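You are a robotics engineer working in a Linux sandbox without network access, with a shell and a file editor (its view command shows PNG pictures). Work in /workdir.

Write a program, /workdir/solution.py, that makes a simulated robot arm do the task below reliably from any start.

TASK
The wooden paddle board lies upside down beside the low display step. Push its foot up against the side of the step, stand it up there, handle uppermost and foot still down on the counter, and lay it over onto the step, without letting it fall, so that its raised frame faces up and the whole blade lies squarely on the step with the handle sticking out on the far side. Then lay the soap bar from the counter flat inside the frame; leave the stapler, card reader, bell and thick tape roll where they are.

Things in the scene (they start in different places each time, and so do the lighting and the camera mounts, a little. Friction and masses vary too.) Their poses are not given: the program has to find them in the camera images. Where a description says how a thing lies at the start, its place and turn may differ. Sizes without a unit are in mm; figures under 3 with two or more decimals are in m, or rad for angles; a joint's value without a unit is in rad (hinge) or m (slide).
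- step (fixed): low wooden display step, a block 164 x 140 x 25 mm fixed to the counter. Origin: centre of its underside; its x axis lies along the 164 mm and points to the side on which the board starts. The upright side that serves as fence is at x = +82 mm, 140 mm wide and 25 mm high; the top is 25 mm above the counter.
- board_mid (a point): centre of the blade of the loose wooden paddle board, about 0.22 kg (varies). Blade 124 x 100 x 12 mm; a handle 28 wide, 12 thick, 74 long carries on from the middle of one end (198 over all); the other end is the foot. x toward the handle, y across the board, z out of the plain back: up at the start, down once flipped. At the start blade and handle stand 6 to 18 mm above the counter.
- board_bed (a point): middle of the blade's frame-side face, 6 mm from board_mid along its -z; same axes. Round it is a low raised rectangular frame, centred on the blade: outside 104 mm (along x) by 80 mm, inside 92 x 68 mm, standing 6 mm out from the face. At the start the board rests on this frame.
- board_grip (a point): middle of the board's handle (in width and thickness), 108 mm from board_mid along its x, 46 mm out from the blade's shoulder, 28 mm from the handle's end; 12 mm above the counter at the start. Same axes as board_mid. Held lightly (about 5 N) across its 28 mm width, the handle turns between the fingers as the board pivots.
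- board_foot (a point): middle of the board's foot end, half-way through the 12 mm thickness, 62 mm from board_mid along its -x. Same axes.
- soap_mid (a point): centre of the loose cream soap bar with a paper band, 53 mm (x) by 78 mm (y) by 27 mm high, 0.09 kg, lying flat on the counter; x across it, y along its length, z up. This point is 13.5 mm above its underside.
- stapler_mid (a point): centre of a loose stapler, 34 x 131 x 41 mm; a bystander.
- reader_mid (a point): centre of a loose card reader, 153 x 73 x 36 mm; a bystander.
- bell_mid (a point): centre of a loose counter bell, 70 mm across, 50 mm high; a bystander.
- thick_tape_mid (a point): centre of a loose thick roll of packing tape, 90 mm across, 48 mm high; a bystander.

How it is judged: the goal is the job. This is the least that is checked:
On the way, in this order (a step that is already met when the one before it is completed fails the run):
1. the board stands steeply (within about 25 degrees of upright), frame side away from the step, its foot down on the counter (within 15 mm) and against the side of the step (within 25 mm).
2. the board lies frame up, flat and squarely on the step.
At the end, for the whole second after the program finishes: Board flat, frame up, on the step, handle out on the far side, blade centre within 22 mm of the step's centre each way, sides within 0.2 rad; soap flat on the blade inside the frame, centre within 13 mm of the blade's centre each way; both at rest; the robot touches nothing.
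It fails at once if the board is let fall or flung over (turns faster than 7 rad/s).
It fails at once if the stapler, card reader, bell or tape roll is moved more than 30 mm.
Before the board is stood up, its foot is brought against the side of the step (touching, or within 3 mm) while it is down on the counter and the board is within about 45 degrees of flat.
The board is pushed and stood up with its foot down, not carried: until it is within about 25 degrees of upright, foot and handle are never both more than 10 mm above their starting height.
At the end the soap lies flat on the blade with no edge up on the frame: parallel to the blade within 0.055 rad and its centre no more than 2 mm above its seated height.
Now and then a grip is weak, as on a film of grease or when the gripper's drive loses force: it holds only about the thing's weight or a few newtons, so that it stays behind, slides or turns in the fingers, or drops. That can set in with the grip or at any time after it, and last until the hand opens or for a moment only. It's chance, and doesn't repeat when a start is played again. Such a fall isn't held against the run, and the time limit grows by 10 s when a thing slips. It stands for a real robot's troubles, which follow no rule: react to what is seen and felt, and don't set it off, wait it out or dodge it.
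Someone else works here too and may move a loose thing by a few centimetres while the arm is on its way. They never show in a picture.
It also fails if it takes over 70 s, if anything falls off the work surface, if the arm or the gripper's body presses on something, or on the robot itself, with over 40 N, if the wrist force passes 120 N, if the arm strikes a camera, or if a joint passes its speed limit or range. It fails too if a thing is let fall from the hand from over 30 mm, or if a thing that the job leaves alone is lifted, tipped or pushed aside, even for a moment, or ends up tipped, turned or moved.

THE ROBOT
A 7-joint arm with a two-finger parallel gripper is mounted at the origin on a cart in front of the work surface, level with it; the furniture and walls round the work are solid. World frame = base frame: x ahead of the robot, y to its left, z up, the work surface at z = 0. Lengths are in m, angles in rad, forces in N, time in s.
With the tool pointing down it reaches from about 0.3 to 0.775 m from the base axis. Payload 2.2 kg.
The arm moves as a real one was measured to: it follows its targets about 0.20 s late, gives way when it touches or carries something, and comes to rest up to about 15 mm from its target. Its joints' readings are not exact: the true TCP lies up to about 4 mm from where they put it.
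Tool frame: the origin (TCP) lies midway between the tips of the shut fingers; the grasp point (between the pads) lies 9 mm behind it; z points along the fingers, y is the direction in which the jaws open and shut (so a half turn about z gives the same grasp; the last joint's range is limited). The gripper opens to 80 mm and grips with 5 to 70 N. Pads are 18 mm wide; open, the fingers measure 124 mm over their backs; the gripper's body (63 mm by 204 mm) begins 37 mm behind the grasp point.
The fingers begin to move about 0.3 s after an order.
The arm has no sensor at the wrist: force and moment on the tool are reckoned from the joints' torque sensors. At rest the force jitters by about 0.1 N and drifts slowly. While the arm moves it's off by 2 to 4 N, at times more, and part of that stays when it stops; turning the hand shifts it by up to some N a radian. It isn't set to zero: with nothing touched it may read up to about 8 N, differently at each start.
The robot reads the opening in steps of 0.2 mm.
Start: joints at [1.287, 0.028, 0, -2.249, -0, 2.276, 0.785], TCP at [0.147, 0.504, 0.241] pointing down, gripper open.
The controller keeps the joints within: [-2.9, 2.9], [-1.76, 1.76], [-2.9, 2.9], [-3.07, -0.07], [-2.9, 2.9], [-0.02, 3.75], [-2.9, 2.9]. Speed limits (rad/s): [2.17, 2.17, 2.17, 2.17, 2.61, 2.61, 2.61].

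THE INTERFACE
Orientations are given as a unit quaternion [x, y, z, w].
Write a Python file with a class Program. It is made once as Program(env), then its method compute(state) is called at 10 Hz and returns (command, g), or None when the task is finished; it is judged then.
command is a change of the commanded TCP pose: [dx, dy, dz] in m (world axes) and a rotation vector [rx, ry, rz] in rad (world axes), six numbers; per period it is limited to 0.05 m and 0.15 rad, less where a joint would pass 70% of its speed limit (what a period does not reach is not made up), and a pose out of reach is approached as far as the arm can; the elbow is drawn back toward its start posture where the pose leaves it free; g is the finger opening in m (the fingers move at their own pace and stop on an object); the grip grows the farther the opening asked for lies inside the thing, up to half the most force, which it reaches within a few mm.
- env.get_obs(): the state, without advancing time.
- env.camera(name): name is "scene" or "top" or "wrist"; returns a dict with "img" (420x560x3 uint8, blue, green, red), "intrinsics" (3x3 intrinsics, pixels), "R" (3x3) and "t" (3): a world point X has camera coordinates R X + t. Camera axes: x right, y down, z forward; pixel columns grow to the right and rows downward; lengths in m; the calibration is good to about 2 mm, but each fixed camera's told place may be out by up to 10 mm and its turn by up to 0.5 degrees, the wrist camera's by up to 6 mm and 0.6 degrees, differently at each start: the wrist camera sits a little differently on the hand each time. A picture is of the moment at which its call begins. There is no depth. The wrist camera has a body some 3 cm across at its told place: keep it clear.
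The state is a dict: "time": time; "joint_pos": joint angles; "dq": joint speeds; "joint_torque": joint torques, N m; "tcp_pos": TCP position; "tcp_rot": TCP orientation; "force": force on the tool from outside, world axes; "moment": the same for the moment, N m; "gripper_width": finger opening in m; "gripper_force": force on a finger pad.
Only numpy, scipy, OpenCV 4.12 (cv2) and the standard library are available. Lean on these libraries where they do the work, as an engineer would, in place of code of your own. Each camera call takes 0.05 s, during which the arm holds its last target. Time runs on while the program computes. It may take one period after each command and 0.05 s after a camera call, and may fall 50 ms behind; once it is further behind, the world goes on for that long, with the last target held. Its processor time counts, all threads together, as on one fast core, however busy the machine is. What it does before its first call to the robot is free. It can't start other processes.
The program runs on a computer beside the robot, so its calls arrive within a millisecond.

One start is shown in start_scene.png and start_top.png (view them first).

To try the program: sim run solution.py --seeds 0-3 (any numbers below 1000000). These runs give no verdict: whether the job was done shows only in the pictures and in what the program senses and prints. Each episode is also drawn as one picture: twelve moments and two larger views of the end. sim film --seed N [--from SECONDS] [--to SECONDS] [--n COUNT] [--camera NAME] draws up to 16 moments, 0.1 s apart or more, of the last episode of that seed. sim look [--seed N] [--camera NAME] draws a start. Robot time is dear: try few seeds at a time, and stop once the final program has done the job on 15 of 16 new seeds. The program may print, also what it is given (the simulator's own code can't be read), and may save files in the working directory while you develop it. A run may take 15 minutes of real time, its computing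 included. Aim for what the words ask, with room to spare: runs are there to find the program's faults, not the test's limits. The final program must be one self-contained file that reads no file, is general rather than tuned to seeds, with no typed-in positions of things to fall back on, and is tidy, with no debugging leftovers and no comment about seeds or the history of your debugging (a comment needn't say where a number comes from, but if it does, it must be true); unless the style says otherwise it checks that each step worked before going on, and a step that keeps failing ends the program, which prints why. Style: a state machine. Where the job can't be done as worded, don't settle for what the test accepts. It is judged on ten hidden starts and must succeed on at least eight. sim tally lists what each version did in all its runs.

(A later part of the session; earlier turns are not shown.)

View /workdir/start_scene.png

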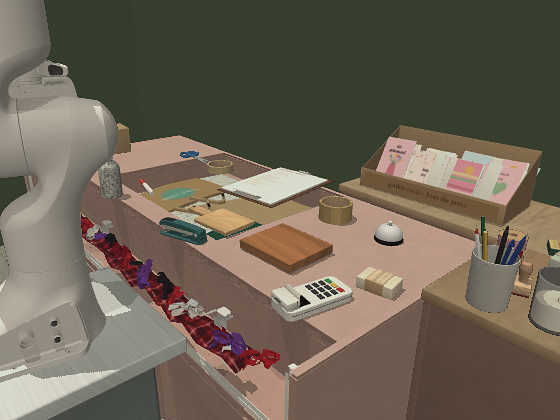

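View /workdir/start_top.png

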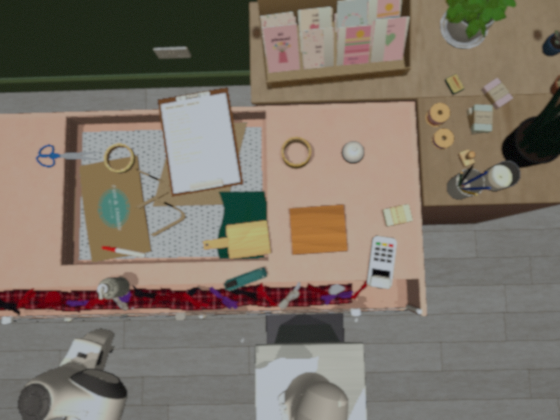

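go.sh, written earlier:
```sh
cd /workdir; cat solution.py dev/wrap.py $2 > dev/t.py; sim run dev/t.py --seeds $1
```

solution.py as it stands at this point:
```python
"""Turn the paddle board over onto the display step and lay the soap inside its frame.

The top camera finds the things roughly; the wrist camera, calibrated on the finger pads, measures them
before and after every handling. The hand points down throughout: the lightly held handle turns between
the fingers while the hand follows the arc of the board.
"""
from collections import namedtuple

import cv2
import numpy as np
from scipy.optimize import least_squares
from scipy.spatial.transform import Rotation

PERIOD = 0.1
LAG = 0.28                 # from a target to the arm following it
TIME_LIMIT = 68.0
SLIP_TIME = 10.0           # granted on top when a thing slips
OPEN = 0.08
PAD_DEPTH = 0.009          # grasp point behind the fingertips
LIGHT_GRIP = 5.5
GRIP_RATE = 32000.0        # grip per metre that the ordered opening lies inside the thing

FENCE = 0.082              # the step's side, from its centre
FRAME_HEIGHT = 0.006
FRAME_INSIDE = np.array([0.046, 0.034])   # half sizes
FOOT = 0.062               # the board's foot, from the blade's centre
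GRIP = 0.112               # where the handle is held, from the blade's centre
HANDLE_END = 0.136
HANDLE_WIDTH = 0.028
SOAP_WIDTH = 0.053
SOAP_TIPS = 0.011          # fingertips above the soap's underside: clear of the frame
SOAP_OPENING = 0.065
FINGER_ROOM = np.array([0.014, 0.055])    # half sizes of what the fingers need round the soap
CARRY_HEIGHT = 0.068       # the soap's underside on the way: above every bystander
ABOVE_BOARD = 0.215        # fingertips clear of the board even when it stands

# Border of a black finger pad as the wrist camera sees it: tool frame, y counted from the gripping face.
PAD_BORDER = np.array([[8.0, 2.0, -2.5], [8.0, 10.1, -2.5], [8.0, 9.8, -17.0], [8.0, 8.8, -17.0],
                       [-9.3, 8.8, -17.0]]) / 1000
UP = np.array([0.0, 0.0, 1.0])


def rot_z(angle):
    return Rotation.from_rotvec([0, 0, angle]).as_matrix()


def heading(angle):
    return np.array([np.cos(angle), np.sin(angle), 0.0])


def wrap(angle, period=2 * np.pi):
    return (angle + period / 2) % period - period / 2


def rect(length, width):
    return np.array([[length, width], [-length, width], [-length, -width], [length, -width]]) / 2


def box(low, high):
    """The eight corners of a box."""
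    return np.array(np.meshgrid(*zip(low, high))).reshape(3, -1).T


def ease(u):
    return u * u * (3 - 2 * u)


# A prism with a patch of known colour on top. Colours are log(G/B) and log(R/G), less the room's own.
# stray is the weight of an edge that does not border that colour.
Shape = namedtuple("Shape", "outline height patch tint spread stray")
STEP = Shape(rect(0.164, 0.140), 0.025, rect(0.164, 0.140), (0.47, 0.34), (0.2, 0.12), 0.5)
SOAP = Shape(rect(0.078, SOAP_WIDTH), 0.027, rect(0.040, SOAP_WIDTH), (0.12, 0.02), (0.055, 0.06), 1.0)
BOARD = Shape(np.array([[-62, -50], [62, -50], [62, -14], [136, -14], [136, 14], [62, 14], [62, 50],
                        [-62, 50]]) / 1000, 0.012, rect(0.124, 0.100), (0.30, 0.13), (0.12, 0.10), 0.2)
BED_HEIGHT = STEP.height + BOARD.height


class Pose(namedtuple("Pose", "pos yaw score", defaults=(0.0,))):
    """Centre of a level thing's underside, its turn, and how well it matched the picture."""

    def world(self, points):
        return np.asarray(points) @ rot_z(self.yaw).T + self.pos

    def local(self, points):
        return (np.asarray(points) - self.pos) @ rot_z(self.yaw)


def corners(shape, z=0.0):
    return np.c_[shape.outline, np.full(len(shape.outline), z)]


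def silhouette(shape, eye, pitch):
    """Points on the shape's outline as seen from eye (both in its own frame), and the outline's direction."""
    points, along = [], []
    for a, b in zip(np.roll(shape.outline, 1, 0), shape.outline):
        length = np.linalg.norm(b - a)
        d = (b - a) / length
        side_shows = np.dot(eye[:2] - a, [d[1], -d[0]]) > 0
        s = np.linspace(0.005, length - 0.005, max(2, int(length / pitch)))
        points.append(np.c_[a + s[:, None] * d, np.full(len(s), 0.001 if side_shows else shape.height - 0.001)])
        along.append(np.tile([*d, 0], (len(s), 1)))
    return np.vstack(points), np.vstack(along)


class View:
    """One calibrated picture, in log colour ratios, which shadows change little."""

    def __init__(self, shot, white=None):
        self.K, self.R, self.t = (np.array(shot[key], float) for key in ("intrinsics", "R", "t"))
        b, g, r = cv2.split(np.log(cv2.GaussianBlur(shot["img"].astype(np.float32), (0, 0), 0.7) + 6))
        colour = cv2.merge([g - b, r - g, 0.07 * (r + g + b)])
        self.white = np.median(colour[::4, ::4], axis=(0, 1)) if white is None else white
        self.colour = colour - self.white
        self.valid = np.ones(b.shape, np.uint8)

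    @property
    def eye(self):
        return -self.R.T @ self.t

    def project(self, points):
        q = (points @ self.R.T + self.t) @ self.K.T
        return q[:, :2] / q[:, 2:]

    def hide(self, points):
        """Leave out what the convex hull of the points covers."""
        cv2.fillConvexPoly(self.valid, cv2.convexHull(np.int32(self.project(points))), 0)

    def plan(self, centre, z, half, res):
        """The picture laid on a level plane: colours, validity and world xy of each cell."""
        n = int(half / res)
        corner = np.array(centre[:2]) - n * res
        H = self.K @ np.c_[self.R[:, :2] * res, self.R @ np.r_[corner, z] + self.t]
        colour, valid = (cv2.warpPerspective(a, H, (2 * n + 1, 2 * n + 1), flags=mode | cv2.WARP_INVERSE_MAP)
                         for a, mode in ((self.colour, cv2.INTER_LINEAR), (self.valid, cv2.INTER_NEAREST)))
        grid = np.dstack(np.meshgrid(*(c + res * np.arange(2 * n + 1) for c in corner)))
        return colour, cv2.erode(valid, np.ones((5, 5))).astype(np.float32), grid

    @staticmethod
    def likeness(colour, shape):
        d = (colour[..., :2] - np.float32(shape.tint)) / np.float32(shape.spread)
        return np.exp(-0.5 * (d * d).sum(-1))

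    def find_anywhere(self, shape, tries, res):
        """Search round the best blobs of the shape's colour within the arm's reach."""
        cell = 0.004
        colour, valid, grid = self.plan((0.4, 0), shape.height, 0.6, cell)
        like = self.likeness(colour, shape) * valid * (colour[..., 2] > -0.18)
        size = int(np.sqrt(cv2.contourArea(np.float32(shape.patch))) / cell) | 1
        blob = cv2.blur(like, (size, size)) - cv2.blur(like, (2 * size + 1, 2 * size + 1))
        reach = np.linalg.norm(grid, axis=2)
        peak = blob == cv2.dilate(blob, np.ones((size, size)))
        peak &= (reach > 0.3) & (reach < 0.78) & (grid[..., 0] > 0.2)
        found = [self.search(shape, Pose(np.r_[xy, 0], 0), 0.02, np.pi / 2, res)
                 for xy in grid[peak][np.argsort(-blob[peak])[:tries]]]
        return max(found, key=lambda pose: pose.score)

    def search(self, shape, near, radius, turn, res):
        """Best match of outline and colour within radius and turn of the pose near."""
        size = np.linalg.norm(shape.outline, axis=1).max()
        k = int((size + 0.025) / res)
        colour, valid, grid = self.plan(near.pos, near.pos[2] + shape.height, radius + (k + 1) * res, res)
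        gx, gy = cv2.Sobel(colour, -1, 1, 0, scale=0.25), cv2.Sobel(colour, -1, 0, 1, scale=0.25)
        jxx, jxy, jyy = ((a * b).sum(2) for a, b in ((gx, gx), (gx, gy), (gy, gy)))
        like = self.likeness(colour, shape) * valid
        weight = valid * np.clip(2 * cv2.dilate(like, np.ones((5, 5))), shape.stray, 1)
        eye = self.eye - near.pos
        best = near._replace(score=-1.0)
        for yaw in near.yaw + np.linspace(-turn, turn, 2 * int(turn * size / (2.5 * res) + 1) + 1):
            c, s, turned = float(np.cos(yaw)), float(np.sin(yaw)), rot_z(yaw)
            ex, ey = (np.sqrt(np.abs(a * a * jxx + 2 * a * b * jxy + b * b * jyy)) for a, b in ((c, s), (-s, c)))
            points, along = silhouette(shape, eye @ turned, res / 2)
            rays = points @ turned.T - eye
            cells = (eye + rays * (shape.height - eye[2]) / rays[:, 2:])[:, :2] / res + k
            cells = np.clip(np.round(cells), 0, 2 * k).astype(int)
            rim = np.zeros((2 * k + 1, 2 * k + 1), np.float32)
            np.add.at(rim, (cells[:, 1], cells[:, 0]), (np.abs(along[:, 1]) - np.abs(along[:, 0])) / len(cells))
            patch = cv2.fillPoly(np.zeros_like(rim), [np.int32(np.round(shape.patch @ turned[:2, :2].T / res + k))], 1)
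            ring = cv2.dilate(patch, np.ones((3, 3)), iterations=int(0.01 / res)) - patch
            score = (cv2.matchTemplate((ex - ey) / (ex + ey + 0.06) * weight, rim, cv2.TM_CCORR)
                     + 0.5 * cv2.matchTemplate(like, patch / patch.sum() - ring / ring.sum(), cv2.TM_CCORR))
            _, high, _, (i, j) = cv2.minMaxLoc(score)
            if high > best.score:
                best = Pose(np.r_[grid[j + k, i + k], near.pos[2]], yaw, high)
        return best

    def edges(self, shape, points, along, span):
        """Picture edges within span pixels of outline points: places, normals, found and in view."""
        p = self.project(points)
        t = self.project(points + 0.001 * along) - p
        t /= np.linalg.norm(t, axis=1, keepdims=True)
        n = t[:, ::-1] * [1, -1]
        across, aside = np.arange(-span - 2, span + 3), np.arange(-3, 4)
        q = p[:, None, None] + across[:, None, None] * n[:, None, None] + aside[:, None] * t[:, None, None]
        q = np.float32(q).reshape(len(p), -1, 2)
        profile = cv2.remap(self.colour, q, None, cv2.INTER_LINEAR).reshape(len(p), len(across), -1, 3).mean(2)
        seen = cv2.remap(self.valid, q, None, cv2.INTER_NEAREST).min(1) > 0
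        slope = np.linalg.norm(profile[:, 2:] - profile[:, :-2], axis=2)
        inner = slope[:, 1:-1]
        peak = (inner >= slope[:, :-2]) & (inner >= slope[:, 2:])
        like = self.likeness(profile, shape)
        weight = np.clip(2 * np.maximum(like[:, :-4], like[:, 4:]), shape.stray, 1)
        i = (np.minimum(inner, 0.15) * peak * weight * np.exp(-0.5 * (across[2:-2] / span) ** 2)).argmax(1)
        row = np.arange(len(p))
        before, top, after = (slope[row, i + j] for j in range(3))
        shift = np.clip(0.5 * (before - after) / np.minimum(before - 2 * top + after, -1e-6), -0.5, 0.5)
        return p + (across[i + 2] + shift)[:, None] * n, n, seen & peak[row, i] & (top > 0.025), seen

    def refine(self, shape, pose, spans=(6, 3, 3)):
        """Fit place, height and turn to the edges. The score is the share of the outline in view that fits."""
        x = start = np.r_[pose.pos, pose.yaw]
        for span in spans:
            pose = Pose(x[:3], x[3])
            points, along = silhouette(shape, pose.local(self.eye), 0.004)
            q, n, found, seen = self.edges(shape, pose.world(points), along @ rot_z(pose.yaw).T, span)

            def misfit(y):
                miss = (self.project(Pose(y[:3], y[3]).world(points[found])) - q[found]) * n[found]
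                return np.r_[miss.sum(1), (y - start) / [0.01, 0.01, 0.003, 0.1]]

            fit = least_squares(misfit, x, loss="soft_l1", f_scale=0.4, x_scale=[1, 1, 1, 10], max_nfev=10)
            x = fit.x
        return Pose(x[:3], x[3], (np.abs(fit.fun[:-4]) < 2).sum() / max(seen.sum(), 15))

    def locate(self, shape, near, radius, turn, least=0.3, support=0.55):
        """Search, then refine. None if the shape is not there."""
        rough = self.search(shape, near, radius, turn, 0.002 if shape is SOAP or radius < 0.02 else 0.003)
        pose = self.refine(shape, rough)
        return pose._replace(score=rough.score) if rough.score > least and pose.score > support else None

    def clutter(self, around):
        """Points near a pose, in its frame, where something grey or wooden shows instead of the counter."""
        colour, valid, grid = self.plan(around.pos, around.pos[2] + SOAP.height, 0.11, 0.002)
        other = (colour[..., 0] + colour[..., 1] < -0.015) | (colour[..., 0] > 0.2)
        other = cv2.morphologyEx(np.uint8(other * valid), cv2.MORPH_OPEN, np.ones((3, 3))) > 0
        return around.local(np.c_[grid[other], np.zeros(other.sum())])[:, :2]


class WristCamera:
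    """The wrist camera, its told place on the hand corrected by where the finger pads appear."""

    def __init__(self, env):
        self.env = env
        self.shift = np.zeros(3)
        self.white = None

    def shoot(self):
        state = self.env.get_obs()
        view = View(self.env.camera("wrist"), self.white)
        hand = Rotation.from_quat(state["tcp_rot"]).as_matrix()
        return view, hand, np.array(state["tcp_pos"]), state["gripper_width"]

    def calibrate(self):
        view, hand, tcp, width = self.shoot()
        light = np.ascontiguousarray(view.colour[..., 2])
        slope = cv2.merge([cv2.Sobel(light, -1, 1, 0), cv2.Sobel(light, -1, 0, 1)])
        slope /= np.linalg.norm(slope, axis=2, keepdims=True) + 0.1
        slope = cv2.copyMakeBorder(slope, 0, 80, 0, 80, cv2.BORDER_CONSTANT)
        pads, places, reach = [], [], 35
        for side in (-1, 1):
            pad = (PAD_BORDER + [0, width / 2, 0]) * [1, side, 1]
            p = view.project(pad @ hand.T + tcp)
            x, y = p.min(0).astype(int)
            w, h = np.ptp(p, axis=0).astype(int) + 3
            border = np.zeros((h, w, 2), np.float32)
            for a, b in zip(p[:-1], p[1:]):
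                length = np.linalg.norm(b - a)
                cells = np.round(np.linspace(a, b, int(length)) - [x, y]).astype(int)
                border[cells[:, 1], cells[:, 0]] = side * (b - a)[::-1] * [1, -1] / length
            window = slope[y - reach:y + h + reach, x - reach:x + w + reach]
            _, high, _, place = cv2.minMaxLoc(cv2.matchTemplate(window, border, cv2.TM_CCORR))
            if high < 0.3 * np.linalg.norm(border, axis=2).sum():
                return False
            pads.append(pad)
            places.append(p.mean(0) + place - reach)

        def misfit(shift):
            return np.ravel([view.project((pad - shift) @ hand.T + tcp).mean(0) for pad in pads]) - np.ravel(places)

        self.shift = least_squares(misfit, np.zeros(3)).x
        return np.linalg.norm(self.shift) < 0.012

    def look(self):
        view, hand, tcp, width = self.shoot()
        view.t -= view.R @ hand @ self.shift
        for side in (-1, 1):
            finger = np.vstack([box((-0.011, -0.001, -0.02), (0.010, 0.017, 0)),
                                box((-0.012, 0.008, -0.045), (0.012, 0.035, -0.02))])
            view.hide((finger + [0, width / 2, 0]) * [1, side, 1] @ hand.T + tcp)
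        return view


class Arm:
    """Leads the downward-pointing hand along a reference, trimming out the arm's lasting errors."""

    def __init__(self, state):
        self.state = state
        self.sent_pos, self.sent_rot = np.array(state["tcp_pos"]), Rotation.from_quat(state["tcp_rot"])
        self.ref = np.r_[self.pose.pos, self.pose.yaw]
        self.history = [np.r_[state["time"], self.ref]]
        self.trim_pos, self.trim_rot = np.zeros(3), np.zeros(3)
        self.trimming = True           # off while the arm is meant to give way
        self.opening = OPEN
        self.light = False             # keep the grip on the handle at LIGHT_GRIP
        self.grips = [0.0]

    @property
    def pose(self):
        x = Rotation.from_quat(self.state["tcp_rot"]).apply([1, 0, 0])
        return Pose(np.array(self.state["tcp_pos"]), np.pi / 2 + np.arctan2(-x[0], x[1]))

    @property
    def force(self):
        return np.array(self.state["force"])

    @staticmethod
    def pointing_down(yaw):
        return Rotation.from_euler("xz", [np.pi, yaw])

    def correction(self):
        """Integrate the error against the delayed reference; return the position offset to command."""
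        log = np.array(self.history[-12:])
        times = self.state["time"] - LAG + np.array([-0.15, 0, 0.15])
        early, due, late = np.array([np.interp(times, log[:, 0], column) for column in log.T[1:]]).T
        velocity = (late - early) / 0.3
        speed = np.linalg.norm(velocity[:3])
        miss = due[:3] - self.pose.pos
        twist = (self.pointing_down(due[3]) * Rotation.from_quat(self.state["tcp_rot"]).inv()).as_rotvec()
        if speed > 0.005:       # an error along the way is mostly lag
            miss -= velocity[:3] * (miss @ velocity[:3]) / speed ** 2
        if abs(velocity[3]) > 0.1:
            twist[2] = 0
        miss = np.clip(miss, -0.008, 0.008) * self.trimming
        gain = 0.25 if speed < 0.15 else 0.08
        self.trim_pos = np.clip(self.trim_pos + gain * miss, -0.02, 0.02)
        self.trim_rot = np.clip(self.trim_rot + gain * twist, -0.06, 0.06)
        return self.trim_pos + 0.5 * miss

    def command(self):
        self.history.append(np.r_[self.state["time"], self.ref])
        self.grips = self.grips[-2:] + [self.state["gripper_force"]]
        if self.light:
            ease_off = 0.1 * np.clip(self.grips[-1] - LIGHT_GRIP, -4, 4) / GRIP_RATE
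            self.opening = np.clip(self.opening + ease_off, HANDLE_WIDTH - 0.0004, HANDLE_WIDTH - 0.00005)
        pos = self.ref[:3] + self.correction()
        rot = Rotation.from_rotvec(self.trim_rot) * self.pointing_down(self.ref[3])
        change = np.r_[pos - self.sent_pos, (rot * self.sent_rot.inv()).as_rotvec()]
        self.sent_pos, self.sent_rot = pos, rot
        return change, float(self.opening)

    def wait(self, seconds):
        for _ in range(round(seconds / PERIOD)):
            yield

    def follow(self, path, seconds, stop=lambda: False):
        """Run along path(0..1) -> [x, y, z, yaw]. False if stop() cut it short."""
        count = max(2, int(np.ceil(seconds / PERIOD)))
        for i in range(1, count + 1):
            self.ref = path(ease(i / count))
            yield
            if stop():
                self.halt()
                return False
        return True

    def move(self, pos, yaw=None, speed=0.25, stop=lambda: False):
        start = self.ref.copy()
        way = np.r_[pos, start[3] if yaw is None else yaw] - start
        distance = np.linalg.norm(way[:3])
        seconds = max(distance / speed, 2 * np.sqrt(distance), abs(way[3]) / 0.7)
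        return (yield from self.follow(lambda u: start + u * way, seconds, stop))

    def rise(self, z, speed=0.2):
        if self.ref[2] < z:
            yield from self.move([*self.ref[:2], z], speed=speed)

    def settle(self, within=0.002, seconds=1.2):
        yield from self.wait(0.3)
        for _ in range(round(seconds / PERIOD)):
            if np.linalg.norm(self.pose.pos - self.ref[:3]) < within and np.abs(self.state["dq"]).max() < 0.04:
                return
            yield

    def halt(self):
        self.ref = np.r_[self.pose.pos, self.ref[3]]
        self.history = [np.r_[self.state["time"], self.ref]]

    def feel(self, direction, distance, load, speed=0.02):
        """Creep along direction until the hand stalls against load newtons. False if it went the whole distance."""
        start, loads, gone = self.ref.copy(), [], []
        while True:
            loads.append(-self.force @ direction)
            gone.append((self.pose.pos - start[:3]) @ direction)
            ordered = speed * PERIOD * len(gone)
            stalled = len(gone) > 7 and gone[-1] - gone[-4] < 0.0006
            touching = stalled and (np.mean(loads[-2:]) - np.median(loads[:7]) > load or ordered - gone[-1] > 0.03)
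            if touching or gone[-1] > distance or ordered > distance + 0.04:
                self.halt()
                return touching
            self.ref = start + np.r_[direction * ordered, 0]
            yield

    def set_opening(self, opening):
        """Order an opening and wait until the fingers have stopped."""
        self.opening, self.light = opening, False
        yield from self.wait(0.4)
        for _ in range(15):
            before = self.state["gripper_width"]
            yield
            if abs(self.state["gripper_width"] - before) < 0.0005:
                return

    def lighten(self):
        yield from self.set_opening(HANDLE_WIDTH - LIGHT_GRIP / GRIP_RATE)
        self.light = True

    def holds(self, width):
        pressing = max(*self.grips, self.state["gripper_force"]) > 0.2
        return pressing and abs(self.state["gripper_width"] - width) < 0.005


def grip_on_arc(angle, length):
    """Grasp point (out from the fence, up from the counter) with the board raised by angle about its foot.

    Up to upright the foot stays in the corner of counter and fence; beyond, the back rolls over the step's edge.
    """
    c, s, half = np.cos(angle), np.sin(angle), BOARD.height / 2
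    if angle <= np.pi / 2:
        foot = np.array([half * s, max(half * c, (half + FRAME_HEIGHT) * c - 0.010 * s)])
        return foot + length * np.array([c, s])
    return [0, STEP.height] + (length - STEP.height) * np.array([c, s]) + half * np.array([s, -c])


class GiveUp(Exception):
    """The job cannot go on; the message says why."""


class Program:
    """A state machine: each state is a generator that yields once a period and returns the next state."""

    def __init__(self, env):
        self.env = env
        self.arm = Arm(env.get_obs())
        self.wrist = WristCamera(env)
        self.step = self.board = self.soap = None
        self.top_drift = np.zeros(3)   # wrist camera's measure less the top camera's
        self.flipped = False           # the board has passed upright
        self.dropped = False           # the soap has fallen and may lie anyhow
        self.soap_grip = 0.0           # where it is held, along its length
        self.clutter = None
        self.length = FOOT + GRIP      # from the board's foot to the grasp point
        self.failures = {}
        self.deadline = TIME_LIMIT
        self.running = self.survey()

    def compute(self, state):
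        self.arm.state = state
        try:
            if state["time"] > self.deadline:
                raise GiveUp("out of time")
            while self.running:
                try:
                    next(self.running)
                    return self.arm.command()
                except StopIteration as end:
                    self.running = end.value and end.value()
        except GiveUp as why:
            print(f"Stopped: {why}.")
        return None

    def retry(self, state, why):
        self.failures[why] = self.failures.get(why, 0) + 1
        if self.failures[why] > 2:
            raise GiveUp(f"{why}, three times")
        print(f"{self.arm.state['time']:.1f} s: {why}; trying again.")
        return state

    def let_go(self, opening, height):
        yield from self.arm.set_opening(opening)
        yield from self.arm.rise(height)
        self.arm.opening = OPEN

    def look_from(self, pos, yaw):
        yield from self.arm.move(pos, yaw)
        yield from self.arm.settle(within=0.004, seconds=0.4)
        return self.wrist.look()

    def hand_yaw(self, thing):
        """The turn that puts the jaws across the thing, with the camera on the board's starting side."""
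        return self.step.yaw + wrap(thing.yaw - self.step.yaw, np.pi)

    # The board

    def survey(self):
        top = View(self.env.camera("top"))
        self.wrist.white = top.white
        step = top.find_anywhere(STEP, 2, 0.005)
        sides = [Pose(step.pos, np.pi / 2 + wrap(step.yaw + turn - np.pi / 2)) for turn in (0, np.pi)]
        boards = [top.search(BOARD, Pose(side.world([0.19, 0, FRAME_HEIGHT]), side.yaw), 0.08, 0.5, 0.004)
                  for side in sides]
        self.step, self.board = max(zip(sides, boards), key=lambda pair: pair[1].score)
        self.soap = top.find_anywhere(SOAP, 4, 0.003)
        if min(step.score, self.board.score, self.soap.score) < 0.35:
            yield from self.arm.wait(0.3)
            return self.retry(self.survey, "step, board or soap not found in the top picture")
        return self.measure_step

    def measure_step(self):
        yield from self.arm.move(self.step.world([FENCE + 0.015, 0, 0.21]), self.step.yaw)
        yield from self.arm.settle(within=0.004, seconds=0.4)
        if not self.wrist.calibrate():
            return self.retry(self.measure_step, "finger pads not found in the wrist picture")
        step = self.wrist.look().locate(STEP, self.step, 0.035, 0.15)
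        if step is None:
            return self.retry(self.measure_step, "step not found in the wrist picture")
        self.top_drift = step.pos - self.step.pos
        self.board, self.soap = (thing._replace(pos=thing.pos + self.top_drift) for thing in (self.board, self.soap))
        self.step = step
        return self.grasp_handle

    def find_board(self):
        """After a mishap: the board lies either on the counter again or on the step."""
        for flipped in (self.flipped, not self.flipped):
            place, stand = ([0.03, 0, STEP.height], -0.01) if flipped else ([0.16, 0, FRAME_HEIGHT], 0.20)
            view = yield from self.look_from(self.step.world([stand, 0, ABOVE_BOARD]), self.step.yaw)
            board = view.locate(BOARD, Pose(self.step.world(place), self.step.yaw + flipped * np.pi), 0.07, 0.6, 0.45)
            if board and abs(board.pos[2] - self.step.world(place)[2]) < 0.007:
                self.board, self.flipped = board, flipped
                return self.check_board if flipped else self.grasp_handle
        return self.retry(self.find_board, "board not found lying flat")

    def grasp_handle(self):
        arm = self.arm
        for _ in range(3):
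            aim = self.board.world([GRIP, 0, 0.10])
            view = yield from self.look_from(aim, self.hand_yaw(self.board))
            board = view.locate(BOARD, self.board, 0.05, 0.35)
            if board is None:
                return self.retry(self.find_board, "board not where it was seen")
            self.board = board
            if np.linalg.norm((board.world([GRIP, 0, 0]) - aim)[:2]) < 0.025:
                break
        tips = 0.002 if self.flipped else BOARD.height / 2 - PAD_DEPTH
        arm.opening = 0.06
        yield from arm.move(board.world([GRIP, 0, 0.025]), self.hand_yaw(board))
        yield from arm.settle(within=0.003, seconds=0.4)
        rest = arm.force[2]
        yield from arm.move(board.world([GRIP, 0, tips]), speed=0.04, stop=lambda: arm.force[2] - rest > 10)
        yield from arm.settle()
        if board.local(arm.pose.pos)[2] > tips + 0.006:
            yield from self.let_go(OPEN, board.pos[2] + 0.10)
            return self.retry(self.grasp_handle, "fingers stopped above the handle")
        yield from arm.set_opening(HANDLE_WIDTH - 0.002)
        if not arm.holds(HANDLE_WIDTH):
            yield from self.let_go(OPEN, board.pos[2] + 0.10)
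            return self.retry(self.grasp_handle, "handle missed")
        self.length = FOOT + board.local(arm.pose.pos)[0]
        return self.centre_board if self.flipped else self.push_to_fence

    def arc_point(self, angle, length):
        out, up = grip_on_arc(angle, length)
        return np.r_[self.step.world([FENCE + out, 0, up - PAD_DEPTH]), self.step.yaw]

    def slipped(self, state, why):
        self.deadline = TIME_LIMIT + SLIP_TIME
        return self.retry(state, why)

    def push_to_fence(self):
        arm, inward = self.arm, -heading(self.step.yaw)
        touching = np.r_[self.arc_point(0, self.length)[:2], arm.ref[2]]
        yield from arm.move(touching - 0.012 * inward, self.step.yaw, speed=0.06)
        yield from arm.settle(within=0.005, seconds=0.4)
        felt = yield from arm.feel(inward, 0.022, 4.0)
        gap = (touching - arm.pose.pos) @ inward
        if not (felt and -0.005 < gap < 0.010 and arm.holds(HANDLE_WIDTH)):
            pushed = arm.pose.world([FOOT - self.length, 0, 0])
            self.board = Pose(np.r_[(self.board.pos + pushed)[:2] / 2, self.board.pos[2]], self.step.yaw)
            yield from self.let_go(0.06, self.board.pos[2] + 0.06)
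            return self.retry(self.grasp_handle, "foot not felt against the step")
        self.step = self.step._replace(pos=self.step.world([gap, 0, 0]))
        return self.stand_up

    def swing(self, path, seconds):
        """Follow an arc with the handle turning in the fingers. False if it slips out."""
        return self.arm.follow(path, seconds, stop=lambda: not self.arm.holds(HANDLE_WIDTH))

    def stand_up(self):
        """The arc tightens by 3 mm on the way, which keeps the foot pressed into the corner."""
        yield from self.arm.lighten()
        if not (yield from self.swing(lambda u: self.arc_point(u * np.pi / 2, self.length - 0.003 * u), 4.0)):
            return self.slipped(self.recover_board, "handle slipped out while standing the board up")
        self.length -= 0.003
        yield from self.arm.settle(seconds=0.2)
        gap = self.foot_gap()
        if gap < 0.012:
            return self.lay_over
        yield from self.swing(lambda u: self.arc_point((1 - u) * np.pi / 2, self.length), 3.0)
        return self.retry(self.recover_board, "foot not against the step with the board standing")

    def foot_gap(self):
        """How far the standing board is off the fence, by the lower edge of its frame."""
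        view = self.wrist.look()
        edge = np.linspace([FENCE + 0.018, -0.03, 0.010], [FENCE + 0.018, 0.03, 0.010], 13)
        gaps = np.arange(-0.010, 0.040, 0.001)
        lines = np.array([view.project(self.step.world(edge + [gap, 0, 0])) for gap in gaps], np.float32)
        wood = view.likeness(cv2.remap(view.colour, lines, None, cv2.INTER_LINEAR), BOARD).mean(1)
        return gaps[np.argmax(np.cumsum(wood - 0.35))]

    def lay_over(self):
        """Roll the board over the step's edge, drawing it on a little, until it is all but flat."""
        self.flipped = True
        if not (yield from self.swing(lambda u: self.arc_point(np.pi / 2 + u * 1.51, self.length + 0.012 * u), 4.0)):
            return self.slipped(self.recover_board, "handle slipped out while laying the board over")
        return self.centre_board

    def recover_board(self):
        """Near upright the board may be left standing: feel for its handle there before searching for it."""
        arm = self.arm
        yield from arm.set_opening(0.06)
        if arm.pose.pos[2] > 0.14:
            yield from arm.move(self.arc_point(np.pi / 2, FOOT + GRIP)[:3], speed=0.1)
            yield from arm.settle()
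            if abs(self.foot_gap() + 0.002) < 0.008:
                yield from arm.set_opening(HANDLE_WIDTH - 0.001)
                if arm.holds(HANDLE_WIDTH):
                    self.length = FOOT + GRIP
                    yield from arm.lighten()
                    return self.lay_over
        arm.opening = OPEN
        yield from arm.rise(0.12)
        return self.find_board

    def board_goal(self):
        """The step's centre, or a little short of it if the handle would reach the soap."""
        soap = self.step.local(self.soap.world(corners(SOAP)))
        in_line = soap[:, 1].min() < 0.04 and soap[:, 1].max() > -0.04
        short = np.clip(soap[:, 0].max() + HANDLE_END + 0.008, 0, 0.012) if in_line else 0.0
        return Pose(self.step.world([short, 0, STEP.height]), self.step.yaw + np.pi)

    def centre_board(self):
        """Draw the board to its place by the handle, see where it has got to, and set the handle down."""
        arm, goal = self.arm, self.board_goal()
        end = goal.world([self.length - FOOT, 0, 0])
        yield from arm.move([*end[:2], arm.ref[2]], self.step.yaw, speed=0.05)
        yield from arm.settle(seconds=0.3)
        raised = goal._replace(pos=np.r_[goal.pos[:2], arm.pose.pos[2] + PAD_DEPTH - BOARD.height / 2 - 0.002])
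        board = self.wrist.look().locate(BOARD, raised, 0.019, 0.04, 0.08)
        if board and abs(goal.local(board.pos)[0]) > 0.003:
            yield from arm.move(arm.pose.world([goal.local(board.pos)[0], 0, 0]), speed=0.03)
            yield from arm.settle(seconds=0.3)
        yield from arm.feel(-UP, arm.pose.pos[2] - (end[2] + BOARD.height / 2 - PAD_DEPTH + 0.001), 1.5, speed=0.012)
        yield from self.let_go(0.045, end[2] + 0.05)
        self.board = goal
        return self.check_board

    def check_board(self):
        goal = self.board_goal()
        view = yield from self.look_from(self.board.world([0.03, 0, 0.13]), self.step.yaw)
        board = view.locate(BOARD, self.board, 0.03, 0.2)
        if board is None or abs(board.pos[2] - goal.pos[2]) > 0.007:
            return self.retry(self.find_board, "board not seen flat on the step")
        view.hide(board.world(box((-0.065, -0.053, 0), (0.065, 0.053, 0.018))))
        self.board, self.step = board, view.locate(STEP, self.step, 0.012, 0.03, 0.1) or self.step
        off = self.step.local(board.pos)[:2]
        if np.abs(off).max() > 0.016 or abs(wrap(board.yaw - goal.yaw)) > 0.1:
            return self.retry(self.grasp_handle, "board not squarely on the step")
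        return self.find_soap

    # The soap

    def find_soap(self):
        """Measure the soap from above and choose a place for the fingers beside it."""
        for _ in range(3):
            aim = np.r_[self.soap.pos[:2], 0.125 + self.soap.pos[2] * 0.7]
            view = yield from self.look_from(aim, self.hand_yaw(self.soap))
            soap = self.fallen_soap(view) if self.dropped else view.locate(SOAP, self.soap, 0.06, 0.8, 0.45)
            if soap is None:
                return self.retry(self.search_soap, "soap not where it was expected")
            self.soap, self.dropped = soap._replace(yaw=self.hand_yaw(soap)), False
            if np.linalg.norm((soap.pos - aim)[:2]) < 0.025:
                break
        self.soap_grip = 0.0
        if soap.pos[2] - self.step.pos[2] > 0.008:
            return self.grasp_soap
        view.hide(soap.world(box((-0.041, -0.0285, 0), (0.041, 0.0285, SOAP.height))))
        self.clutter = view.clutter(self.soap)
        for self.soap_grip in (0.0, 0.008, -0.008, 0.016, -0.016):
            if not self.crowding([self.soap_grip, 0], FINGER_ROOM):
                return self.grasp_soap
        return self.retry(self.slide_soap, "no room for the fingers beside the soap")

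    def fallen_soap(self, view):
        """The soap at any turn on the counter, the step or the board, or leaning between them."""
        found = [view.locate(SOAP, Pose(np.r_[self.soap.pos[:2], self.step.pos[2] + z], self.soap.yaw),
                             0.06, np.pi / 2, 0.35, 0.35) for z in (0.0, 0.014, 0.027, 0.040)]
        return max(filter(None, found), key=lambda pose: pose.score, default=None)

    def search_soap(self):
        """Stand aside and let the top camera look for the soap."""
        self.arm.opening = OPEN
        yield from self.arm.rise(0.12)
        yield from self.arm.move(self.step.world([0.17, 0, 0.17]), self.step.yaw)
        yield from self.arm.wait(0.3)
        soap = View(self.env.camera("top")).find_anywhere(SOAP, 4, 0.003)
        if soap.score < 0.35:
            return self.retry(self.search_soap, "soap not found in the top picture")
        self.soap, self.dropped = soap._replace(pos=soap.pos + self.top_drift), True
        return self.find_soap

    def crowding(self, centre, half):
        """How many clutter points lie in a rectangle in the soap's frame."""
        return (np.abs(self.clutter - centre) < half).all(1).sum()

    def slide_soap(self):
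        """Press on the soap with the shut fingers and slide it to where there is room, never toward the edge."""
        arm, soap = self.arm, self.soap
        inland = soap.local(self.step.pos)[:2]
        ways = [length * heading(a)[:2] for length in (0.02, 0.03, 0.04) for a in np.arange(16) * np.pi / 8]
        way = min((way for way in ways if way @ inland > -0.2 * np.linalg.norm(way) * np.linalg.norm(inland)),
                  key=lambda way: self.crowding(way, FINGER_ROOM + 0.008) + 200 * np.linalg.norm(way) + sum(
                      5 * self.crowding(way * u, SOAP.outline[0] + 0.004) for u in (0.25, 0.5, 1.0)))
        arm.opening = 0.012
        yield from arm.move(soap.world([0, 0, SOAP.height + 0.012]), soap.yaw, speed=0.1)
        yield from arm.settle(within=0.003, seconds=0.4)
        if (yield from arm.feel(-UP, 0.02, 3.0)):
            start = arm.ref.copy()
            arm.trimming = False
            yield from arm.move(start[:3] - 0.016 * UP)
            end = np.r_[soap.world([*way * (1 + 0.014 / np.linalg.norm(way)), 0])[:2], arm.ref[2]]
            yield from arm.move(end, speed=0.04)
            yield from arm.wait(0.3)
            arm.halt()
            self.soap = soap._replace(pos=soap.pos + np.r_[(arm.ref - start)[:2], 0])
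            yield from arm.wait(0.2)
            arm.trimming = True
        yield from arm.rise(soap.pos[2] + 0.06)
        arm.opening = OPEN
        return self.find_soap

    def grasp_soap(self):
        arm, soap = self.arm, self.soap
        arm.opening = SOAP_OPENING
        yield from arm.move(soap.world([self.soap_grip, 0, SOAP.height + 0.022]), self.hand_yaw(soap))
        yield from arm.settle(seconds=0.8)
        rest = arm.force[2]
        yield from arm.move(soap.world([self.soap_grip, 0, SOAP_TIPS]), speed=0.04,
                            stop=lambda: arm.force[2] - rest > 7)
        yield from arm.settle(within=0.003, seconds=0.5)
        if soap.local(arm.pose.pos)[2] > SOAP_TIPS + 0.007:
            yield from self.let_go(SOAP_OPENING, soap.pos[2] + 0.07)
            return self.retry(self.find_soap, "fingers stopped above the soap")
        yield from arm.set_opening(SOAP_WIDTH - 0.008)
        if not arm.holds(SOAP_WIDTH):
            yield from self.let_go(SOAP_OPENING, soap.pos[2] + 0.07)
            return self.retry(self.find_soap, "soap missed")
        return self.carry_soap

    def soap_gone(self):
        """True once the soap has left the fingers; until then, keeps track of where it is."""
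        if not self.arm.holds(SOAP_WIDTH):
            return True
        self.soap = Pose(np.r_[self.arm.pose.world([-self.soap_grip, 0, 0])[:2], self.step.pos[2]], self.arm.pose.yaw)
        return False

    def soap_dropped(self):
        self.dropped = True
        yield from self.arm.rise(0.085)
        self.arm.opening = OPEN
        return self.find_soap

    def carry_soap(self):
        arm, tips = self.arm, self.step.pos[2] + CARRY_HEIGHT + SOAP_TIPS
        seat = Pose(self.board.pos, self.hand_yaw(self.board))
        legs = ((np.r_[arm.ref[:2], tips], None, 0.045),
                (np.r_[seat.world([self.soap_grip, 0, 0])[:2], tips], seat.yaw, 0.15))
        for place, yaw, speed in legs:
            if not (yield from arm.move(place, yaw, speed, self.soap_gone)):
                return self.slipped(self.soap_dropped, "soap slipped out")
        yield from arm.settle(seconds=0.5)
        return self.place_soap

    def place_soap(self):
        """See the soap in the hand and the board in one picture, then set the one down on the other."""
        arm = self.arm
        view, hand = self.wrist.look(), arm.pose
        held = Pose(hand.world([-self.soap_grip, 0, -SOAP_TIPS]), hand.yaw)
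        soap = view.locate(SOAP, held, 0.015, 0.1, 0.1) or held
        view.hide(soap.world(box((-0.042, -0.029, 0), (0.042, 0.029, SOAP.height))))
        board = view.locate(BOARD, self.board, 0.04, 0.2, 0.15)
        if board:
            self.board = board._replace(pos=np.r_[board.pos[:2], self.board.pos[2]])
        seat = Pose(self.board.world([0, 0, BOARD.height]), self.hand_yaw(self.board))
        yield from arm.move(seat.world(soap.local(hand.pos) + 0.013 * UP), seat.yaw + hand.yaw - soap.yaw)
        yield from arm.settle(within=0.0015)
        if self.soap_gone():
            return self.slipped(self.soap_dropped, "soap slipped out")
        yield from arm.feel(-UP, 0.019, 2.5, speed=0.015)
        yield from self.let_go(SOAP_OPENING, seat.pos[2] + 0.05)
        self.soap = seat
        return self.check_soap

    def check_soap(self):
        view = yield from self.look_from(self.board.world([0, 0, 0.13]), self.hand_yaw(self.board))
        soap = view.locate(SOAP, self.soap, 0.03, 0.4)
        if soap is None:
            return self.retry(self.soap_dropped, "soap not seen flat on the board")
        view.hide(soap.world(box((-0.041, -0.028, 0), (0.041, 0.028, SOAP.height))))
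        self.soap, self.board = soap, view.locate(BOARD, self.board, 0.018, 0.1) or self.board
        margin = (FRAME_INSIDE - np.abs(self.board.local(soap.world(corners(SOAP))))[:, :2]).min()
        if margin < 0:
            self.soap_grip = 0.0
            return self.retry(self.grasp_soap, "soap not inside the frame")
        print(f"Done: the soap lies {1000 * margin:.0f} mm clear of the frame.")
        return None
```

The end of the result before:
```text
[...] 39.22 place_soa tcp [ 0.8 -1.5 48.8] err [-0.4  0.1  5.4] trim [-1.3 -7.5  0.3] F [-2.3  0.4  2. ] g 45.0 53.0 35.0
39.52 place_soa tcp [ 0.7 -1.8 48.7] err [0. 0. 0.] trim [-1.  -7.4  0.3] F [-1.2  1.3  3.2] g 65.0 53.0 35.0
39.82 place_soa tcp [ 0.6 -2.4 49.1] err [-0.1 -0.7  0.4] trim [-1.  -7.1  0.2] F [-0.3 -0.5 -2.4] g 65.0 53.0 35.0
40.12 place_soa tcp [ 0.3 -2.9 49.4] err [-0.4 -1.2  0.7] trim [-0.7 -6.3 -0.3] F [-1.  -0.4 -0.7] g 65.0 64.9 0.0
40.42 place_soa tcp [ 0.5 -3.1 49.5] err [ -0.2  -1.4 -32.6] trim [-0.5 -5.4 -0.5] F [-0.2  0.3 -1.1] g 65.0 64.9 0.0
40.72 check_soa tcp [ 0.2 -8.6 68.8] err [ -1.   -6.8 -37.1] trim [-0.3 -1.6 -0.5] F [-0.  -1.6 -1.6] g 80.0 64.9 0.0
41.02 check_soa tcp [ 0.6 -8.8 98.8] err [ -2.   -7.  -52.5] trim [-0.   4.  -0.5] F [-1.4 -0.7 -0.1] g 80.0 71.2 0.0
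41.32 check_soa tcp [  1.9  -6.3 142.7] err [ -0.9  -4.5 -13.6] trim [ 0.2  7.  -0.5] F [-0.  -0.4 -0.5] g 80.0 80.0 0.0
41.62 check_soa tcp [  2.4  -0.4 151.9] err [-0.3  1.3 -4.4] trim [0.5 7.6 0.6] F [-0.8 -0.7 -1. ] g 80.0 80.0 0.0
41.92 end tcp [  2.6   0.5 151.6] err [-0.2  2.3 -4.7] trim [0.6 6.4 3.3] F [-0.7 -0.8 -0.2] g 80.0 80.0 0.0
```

```bash
cd /workdir && python3 - <<'E'
exec(open('/workdir/dev/ed.py').read())
rep('''                self.halt()
                return touching''','''                self.halt(start[:3] + direction * gone[-1])
                return touching''')
rep('''    def halt(self):
        self.ref = np.r_[self.pose.pos, self.ref[3]]''','''    def halt(self, pos):
        self.ref = np.r_[pos, self.ref[3]]''')
rep("                self.halt()\n                return False","                self.halt(self.pose.pos)\n                return False")
rep("            arm.halt()\n","            arm.halt(arm.pose.pos)\n")
rep('''    def set_opening(self''','''    def lower(self, z, load=2.5, speed=0.025):
        """Creep down to the height z, or until something stops the hand."""
        run_on = 0.1 * speed
        yield from self.feel(-UP, self.ref[2] - z - run_on, load, speed)
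        self.ref[2] = max(z, self.ref[2] - run_on)

    def set_opening(self''')
between("        yield from arm.settle(within=0.003, seconds=0.4)\n        rest","        if board.local(arm.pose.pos)[2]",'''        yield from arm.settle(within=0.004, seconds=0.4)
        yield from arm.lower(board.pos[2] + tips)
''')
between("        yield from arm.settle(seconds=0.8)\n        rest","        if soap.local(arm.pose.pos)[2]",'''        yield from arm.settle(within=0.003, seconds=0.4)
        yield from arm.lower(soap.pos[2] + SOAP_TIPS)
''')
rep("yield from arm.feel(-UP, arm.pose.pos[2] - (end[2] + BOARD.height / 2 - PAD_DEPTH + 0.001), 1.5, speed=0.012)","yield from arm.lower(end[2] + BOARD.height / 2 - PAD_DEPTH, 1.5, speed=0.012)")
rep("self.let_go(0.045, end[2] + 0.05)","self.let_go(0.05, end[2] + 0.035)")
rep("self.let_go(SOAP_OPENING, seat.pos[2] + 0.05)","self.let_go(OPEN, seat.pos[2] + 0.045)")
rep("def rise(self, z, speed=0.2)","def rise(self, z, speed=0.1)")
rep("        yield from self.arm.rise(height)","        yield from self.arm.rise(height, speed=0.06)")
rep("-0.005 < gap < 0.010","-0.005 < gap < 0.013")
rep("        self.step = self.step._replace(pos=self.step.world([gap, 0, 0]))\n","        # Step and grip were measured alike, so each takes half of the difference felt.\n        self.step = self.step._replace(pos=self.step.world([gap / 2, 0, 0]))\n        self.length += gap / 2\n")
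rep("tips = 0.002 if self.flipped else BOARD.height / 2 - PAD_DEPTH","tips = 0.002 if self.flipped else BOARD.height / 2 - PAD_DEPTH - 0.001")
rep("SOAP.height + 0.022]","SOAP.height + 0.025]")
save()
E
bash dev/go.sh 25,27,35,9
```

```text
seed 25: ran (42.6 s, 1.2 s of it while the program computed)
  peaks (forces smoothed over 0.04 s; joint_speed as a share of its limit): {'wrist_N': 6.65, 'joint_speed': 0.5}
  printed:
      3.9 step [524.6697 -81.8876 -0.8265] 1.512 sc 1.10 sup 1.00 d=[12.6697 -1.8876 -0.8265] -0.058
      5.7 board [545.9581 96.6985  7.2044] 1.633 sc 0.60 sup 1.00 d=[-2.7117 4.5861 2.0309] -0.009
       16.2 foot gap -1 length 174.9 fence 3.1
      21.0 board [526.9791 -61.6523 31.2927] 4.648 sc 0.20 sup 0.96 d=[ 1.4365 5.3002 -0.0399] -0.006
      25.9 board [526.0451 -68.371  25.9268] 4.654 sc 0.86 sup 1.00 d=[ 0.5026 -1.4186 1.7533] -0.000
      25.9 step [524.8473 -78.7202  0.3306] 1.514 sc 0.71 sup 0.96 d=[-0.0011 0.1087 1.1572] 0.001
      28.0 soap [ 519.2994 -255.1305  -0.9256] -0.762 sc 0.75 sup 1.00 d=[-4.3704 1.7571 -0.099 ] 0.024
      35.4 soap [525.2392 -67.4188 66.9946] 1.514 sc 0.25 sup 1.00 d=[ 0.2634 1.7828 -1.7212] 0.001
      35.4 board [525.8089 -67.6882 25.4567] 4.652 sc 0.26 sup 1.00 d=[-0.2362 0.6828 -0.47 ] -0.001
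      41.1 soap [526.7133 -68.1076 34.8571] 1.507 sc 0.82 sup 1.00 d=[ 0.9043 -0.4193 -3.0697] -0.004
      41.1 board [525.9115 -68.5428 26.1356] 4.654 sc 0.68 sup 0.99 d=[ 0.1025 -0.8546 0.2088] 0.001
    Done: the soap lies 6 mm clear of the frame.
    measure_step@0.0 grasp_handle@3.9 push_to_fence@9.4 stand_up@11.4 lay_over@16.2 centre_board@20.2 check_board@24.4 find_soap@25.9 grasp_soap@28.0 carry_soap@31.7 place_soap@35.4 check_soap@39.8 end@41.1
    tag 19861_524 board in step [10.2215 -0.4832 25.8049] -0.002 soap in board [-0.4814  0.775   8.7215] -0.005
seed 27: ran (51.04 s, 1.04 s of it while the program computed)
  peaks (forces smoothed over 0.04 s; joint_speed as a share of its limit): {'wrist_N': 13.67, 'joint_speed': 0.35}; upsets: ['soap was moved 32 mm at 18.6 s']
  printed:
      3.2 step [472.5417 45.9997 -1.2745] 1.493 sc 0.95 sup 1.00 d=[ 0.5417 1.9997 -1.2745] 0.035
      5.0 board [473.6693 260.8833  7.5823] 1.376 sc 0.50 sup 0.92 d=[-0.1456 6.0782 2.8568] -0.011
       16.3 foot gap -1 length 175.0 fence 1.9
      21.4 board [474.033  55.1599 32.1522] 4.631 sc 0.19 sup 1.00 d=[1.3402 7.2165 0.8252] -0.004
      25.9 board [474.3387 46.5753 25.4954] 4.638 sc 0.87 sup 1.00 d=[ 1.6459 -1.3681 1.7699] 0.004
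      25.9 step [471.8567 48.0182 -0.211 ] 1.496 sc 0.51 sup 0.94 d=[-0.8361 0.0748 1.0635] 0.003
      27.8 soap [ 436.7134 -222.8753  -1.945 ] 1.290 sc 0.58 sup 1.00 d=[-28.8283 19.125  -0.6705] 0.033
      29.1 soap [ 436.8909 -223.3005  -1.7234] 1.292 sc 0.63 sup 1.00 d=[ 0.1775 -0.4253 0.2215] 0.002
    29.1 s: no room for the fingers beside the soap; trying again.
      35.5 soap [ 473.3507 -234.9937  -1.4978] 1.299 sc 0.65 sup 1.00 d=[0.1229 0.3964 0.2257] 0.008
      43.8 soap [472.9519 46.8056 70.3792] 1.495 sc 0.23 sup 1.00 d=[-0.4126 1.1943 0.733 ] -0.001
      43.8 board [473.0758 47.7803 25.4675] 4.639 sc 0.27 sup 1.00 d=[-1.2629 1.205 -0.0279] 0.001
      49.6 soap [476.0733 47.0794 35.1843] 1.502 sc 0.75 sup 1.00 d=[ 2.9974 -0.7009 -2.3111] 0.004
      49.6 board [474.2332 46.6564 25.5273] 4.638 sc 0.71 sup 0.99 d=[ 1.1574 -1.1239 0.0319] -0.002
    Done: the soap lies 5 mm clear of the frame.
    measure_step@0.0 grasp_handle@3.2 push_to_fence@8.6 stand_up@11.3 lay_over@16.3 centre_board@20.4 check_board@24.5 find_soap@25.9 slide_soap@29.1 find_soap@34.2 grasp_soap@35.5 carry_soap@39.5 place_soap@43.8 check_soap@48.3 end@49.6
    tag 19866_471 board in step [-1.1813 -2.4712 25.7383] -0.0 soap in board [-0.5589  1.8034  9.657 ] 0.006
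seed 35: ran (42.57 s, 1.27 s of it while the program computed)
  peaks (forces smoothed over 0.04 s; joint_speed as a share of its limit): {'wrist_N': 6.59, 'joint_speed': 0.42}; upsets: ['soap was moved 22 mm at 17.7 s']
  printed:
      3.7 step [485.9586 -33.4987  0.2702] 1.746 sc 1.02 sup 1.00 d=[ 5.9586 -1.4987 0.2702] -0.049
      5.5 board [472.3849 150.8508  8.2633] 1.914 sc 0.52 sup 1.00 d=[-3.2948 3.1132 1.9931] -0.024
       16.0 foot gap -1 length 175.2 fence 3.3
      21.1 board [485.0683 -21.5091 31.8761] 4.888 sc 0.19 sup 0.96 d=[-0.3109 8.7206 -0.3379] 0.000
      25.7 board [486.7129 -32.2366 25.4885] 4.889 sc 0.82 sup 1.00 d=[ 1.3337 -2.0069 0.2183] 0.002
      25.7 step [485.0173 -31.1227 -0.0906] 1.748 sc 0.52 sup 0.94 d=[-0.3619 -0.893 -0.3608] 0.002
      27.5 soap [ 606.735 -266.5416  -0.9484] 1.262 sc 0.57 sup 1.00 d=[ 0.7764 -22.043  -1.2186] 0.005
      35.5 soap [483.0004 -31.3582 68.6243] 1.757 sc 0.23 sup 1.00 d=[-0.4816 2.0225 -1.0674] 0.006
      35.5 board [486.6373 -30.6623 25.2035] 4.887 sc 0.26 sup 1.00 d=[-0.0756 1.5744 -0.285 ] -0.003
      41.0 soap [487.5374 -31.9592 35.5572] 1.737 sc 0.70 sup 1.00 d=[ 0.9001 -1.297 -1.9312] -0.008
      41.0 board [486.8224 -32.276  25.6869] 4.889 sc 0.67 sup 1.00 d=[ 0.1852 -1.6138 0.1984] 0.002
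    Done: the soap lies 6 mm clear of the frame.
    measure_step@0.0 grasp_handle@3.7 push_to_fence@9.1 stand_up@11.1 lay_over@16.0 centre_board@20.1 check_board@24.2 find_soap@25.7 grasp_soap@27.5 carry_soap@31.3 place_soap@35.5 check_soap@39.7 end@41.0
    tag 19858_485 board in step [-1.4535 -1.5735 25.7775] -0.001 soap in board [-0.1865  0.7594  9.8703] -0.01
seed 9: ran (44.57 s, 1.17 s of it while the program computed)
  peaks (forces smoothed over 0.04 s; joint_speed as a share of its limit): {'wrist_N': 8.57, 'joint_speed': 0.39}; upsets: ['soap was moved 22 mm at 20.3 s']
  printed:
      4.0 step [571.7372 -36.9463 -1.186 ] 1.674 sc 1.00 sup 1.00 d=[-4.2628 -4.9463 -1.186 ] -0.009
      5.8 board [531.3434 167.2119  7.3481] 1.846 sc 0.44 sup 1.00 d=[-3.1205 -0.6471 2.5341] 0.020
       17.1 foot gap -10 length 174.1 fence 2.5
      22.2 board [572.5468 -27.8914 31.7999] 4.810 sc 0.15 sup 1.00 d=[1.0691 6.5405 0.7171] -0.005
      26.9 board [574.1006 -34.9848 25.363 ] 4.813 sc 0.71 sup 1.00 d=[ 2.6229 -0.5528 1.549 ] -0.002
      26.9 step [571.6704 -34.259  -0.0466] 1.676 sc 0.51 sup 0.94 d=[0.1927 0.1729 1.1394] 0.002
      28.8 soap [ 421.484 -238.5586  -2.9597] 1.161 sc 0.59 sup 1.00 d=[-22.2532 -10.6122 -1.7737] 0.061
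      36.8 soap [573.4196 -32.4908 70.3788] 1.667 sc 0.23 sup 1.00 d=[-0.4946 1.4319 1.8477] -0.002
      36.8 board [573.4553 -34.0291 25.3219] 4.813 sc 0.19 sup 1.00 d=[-0.6453 0.9557 -0.0411] -0.000
      43.1 soap [573.8425 -34.7366 34.3759] 1.675 sc 0.73 sup 1.00 d=[ 0.3872 -0.7075 -2.9871] 0.004
      43.1 board [573.9964 -34.9286 25.4024] 4.813 sc 0.53 sup 0.99 d=[ 0.5411 -0.8995 0.0393] 0.000
    Done: the soap lies 7 mm clear of the frame.
    measure_step@0.0 grasp_handle@4.0 push_to_fence@9.4 stand_up@12.2 lay_over@17.1 centre_board@21.2 check_board@25.4 find_soap@26.9 grasp_soap@28.8 carry_soap@32.7 place_soap@36.8 check_soap@41.8 end@43.1
    tag 19864_571 board in step [-0.9092 -2.2432 25.4489] -0.004 soap in board [-0.2064 -0.1338  8.9735] 0.003
seed 9 drawn, picture: /workdir/pics/film_15_9.png
seed 25 drawn, picture: /workdir/pics/film_15_25.png
seed 27 drawn, picture: /workdir/pics/film_15_27.png
seed 35 drawn, picture: /workdir/pics/film_15_35.png
4 run
```

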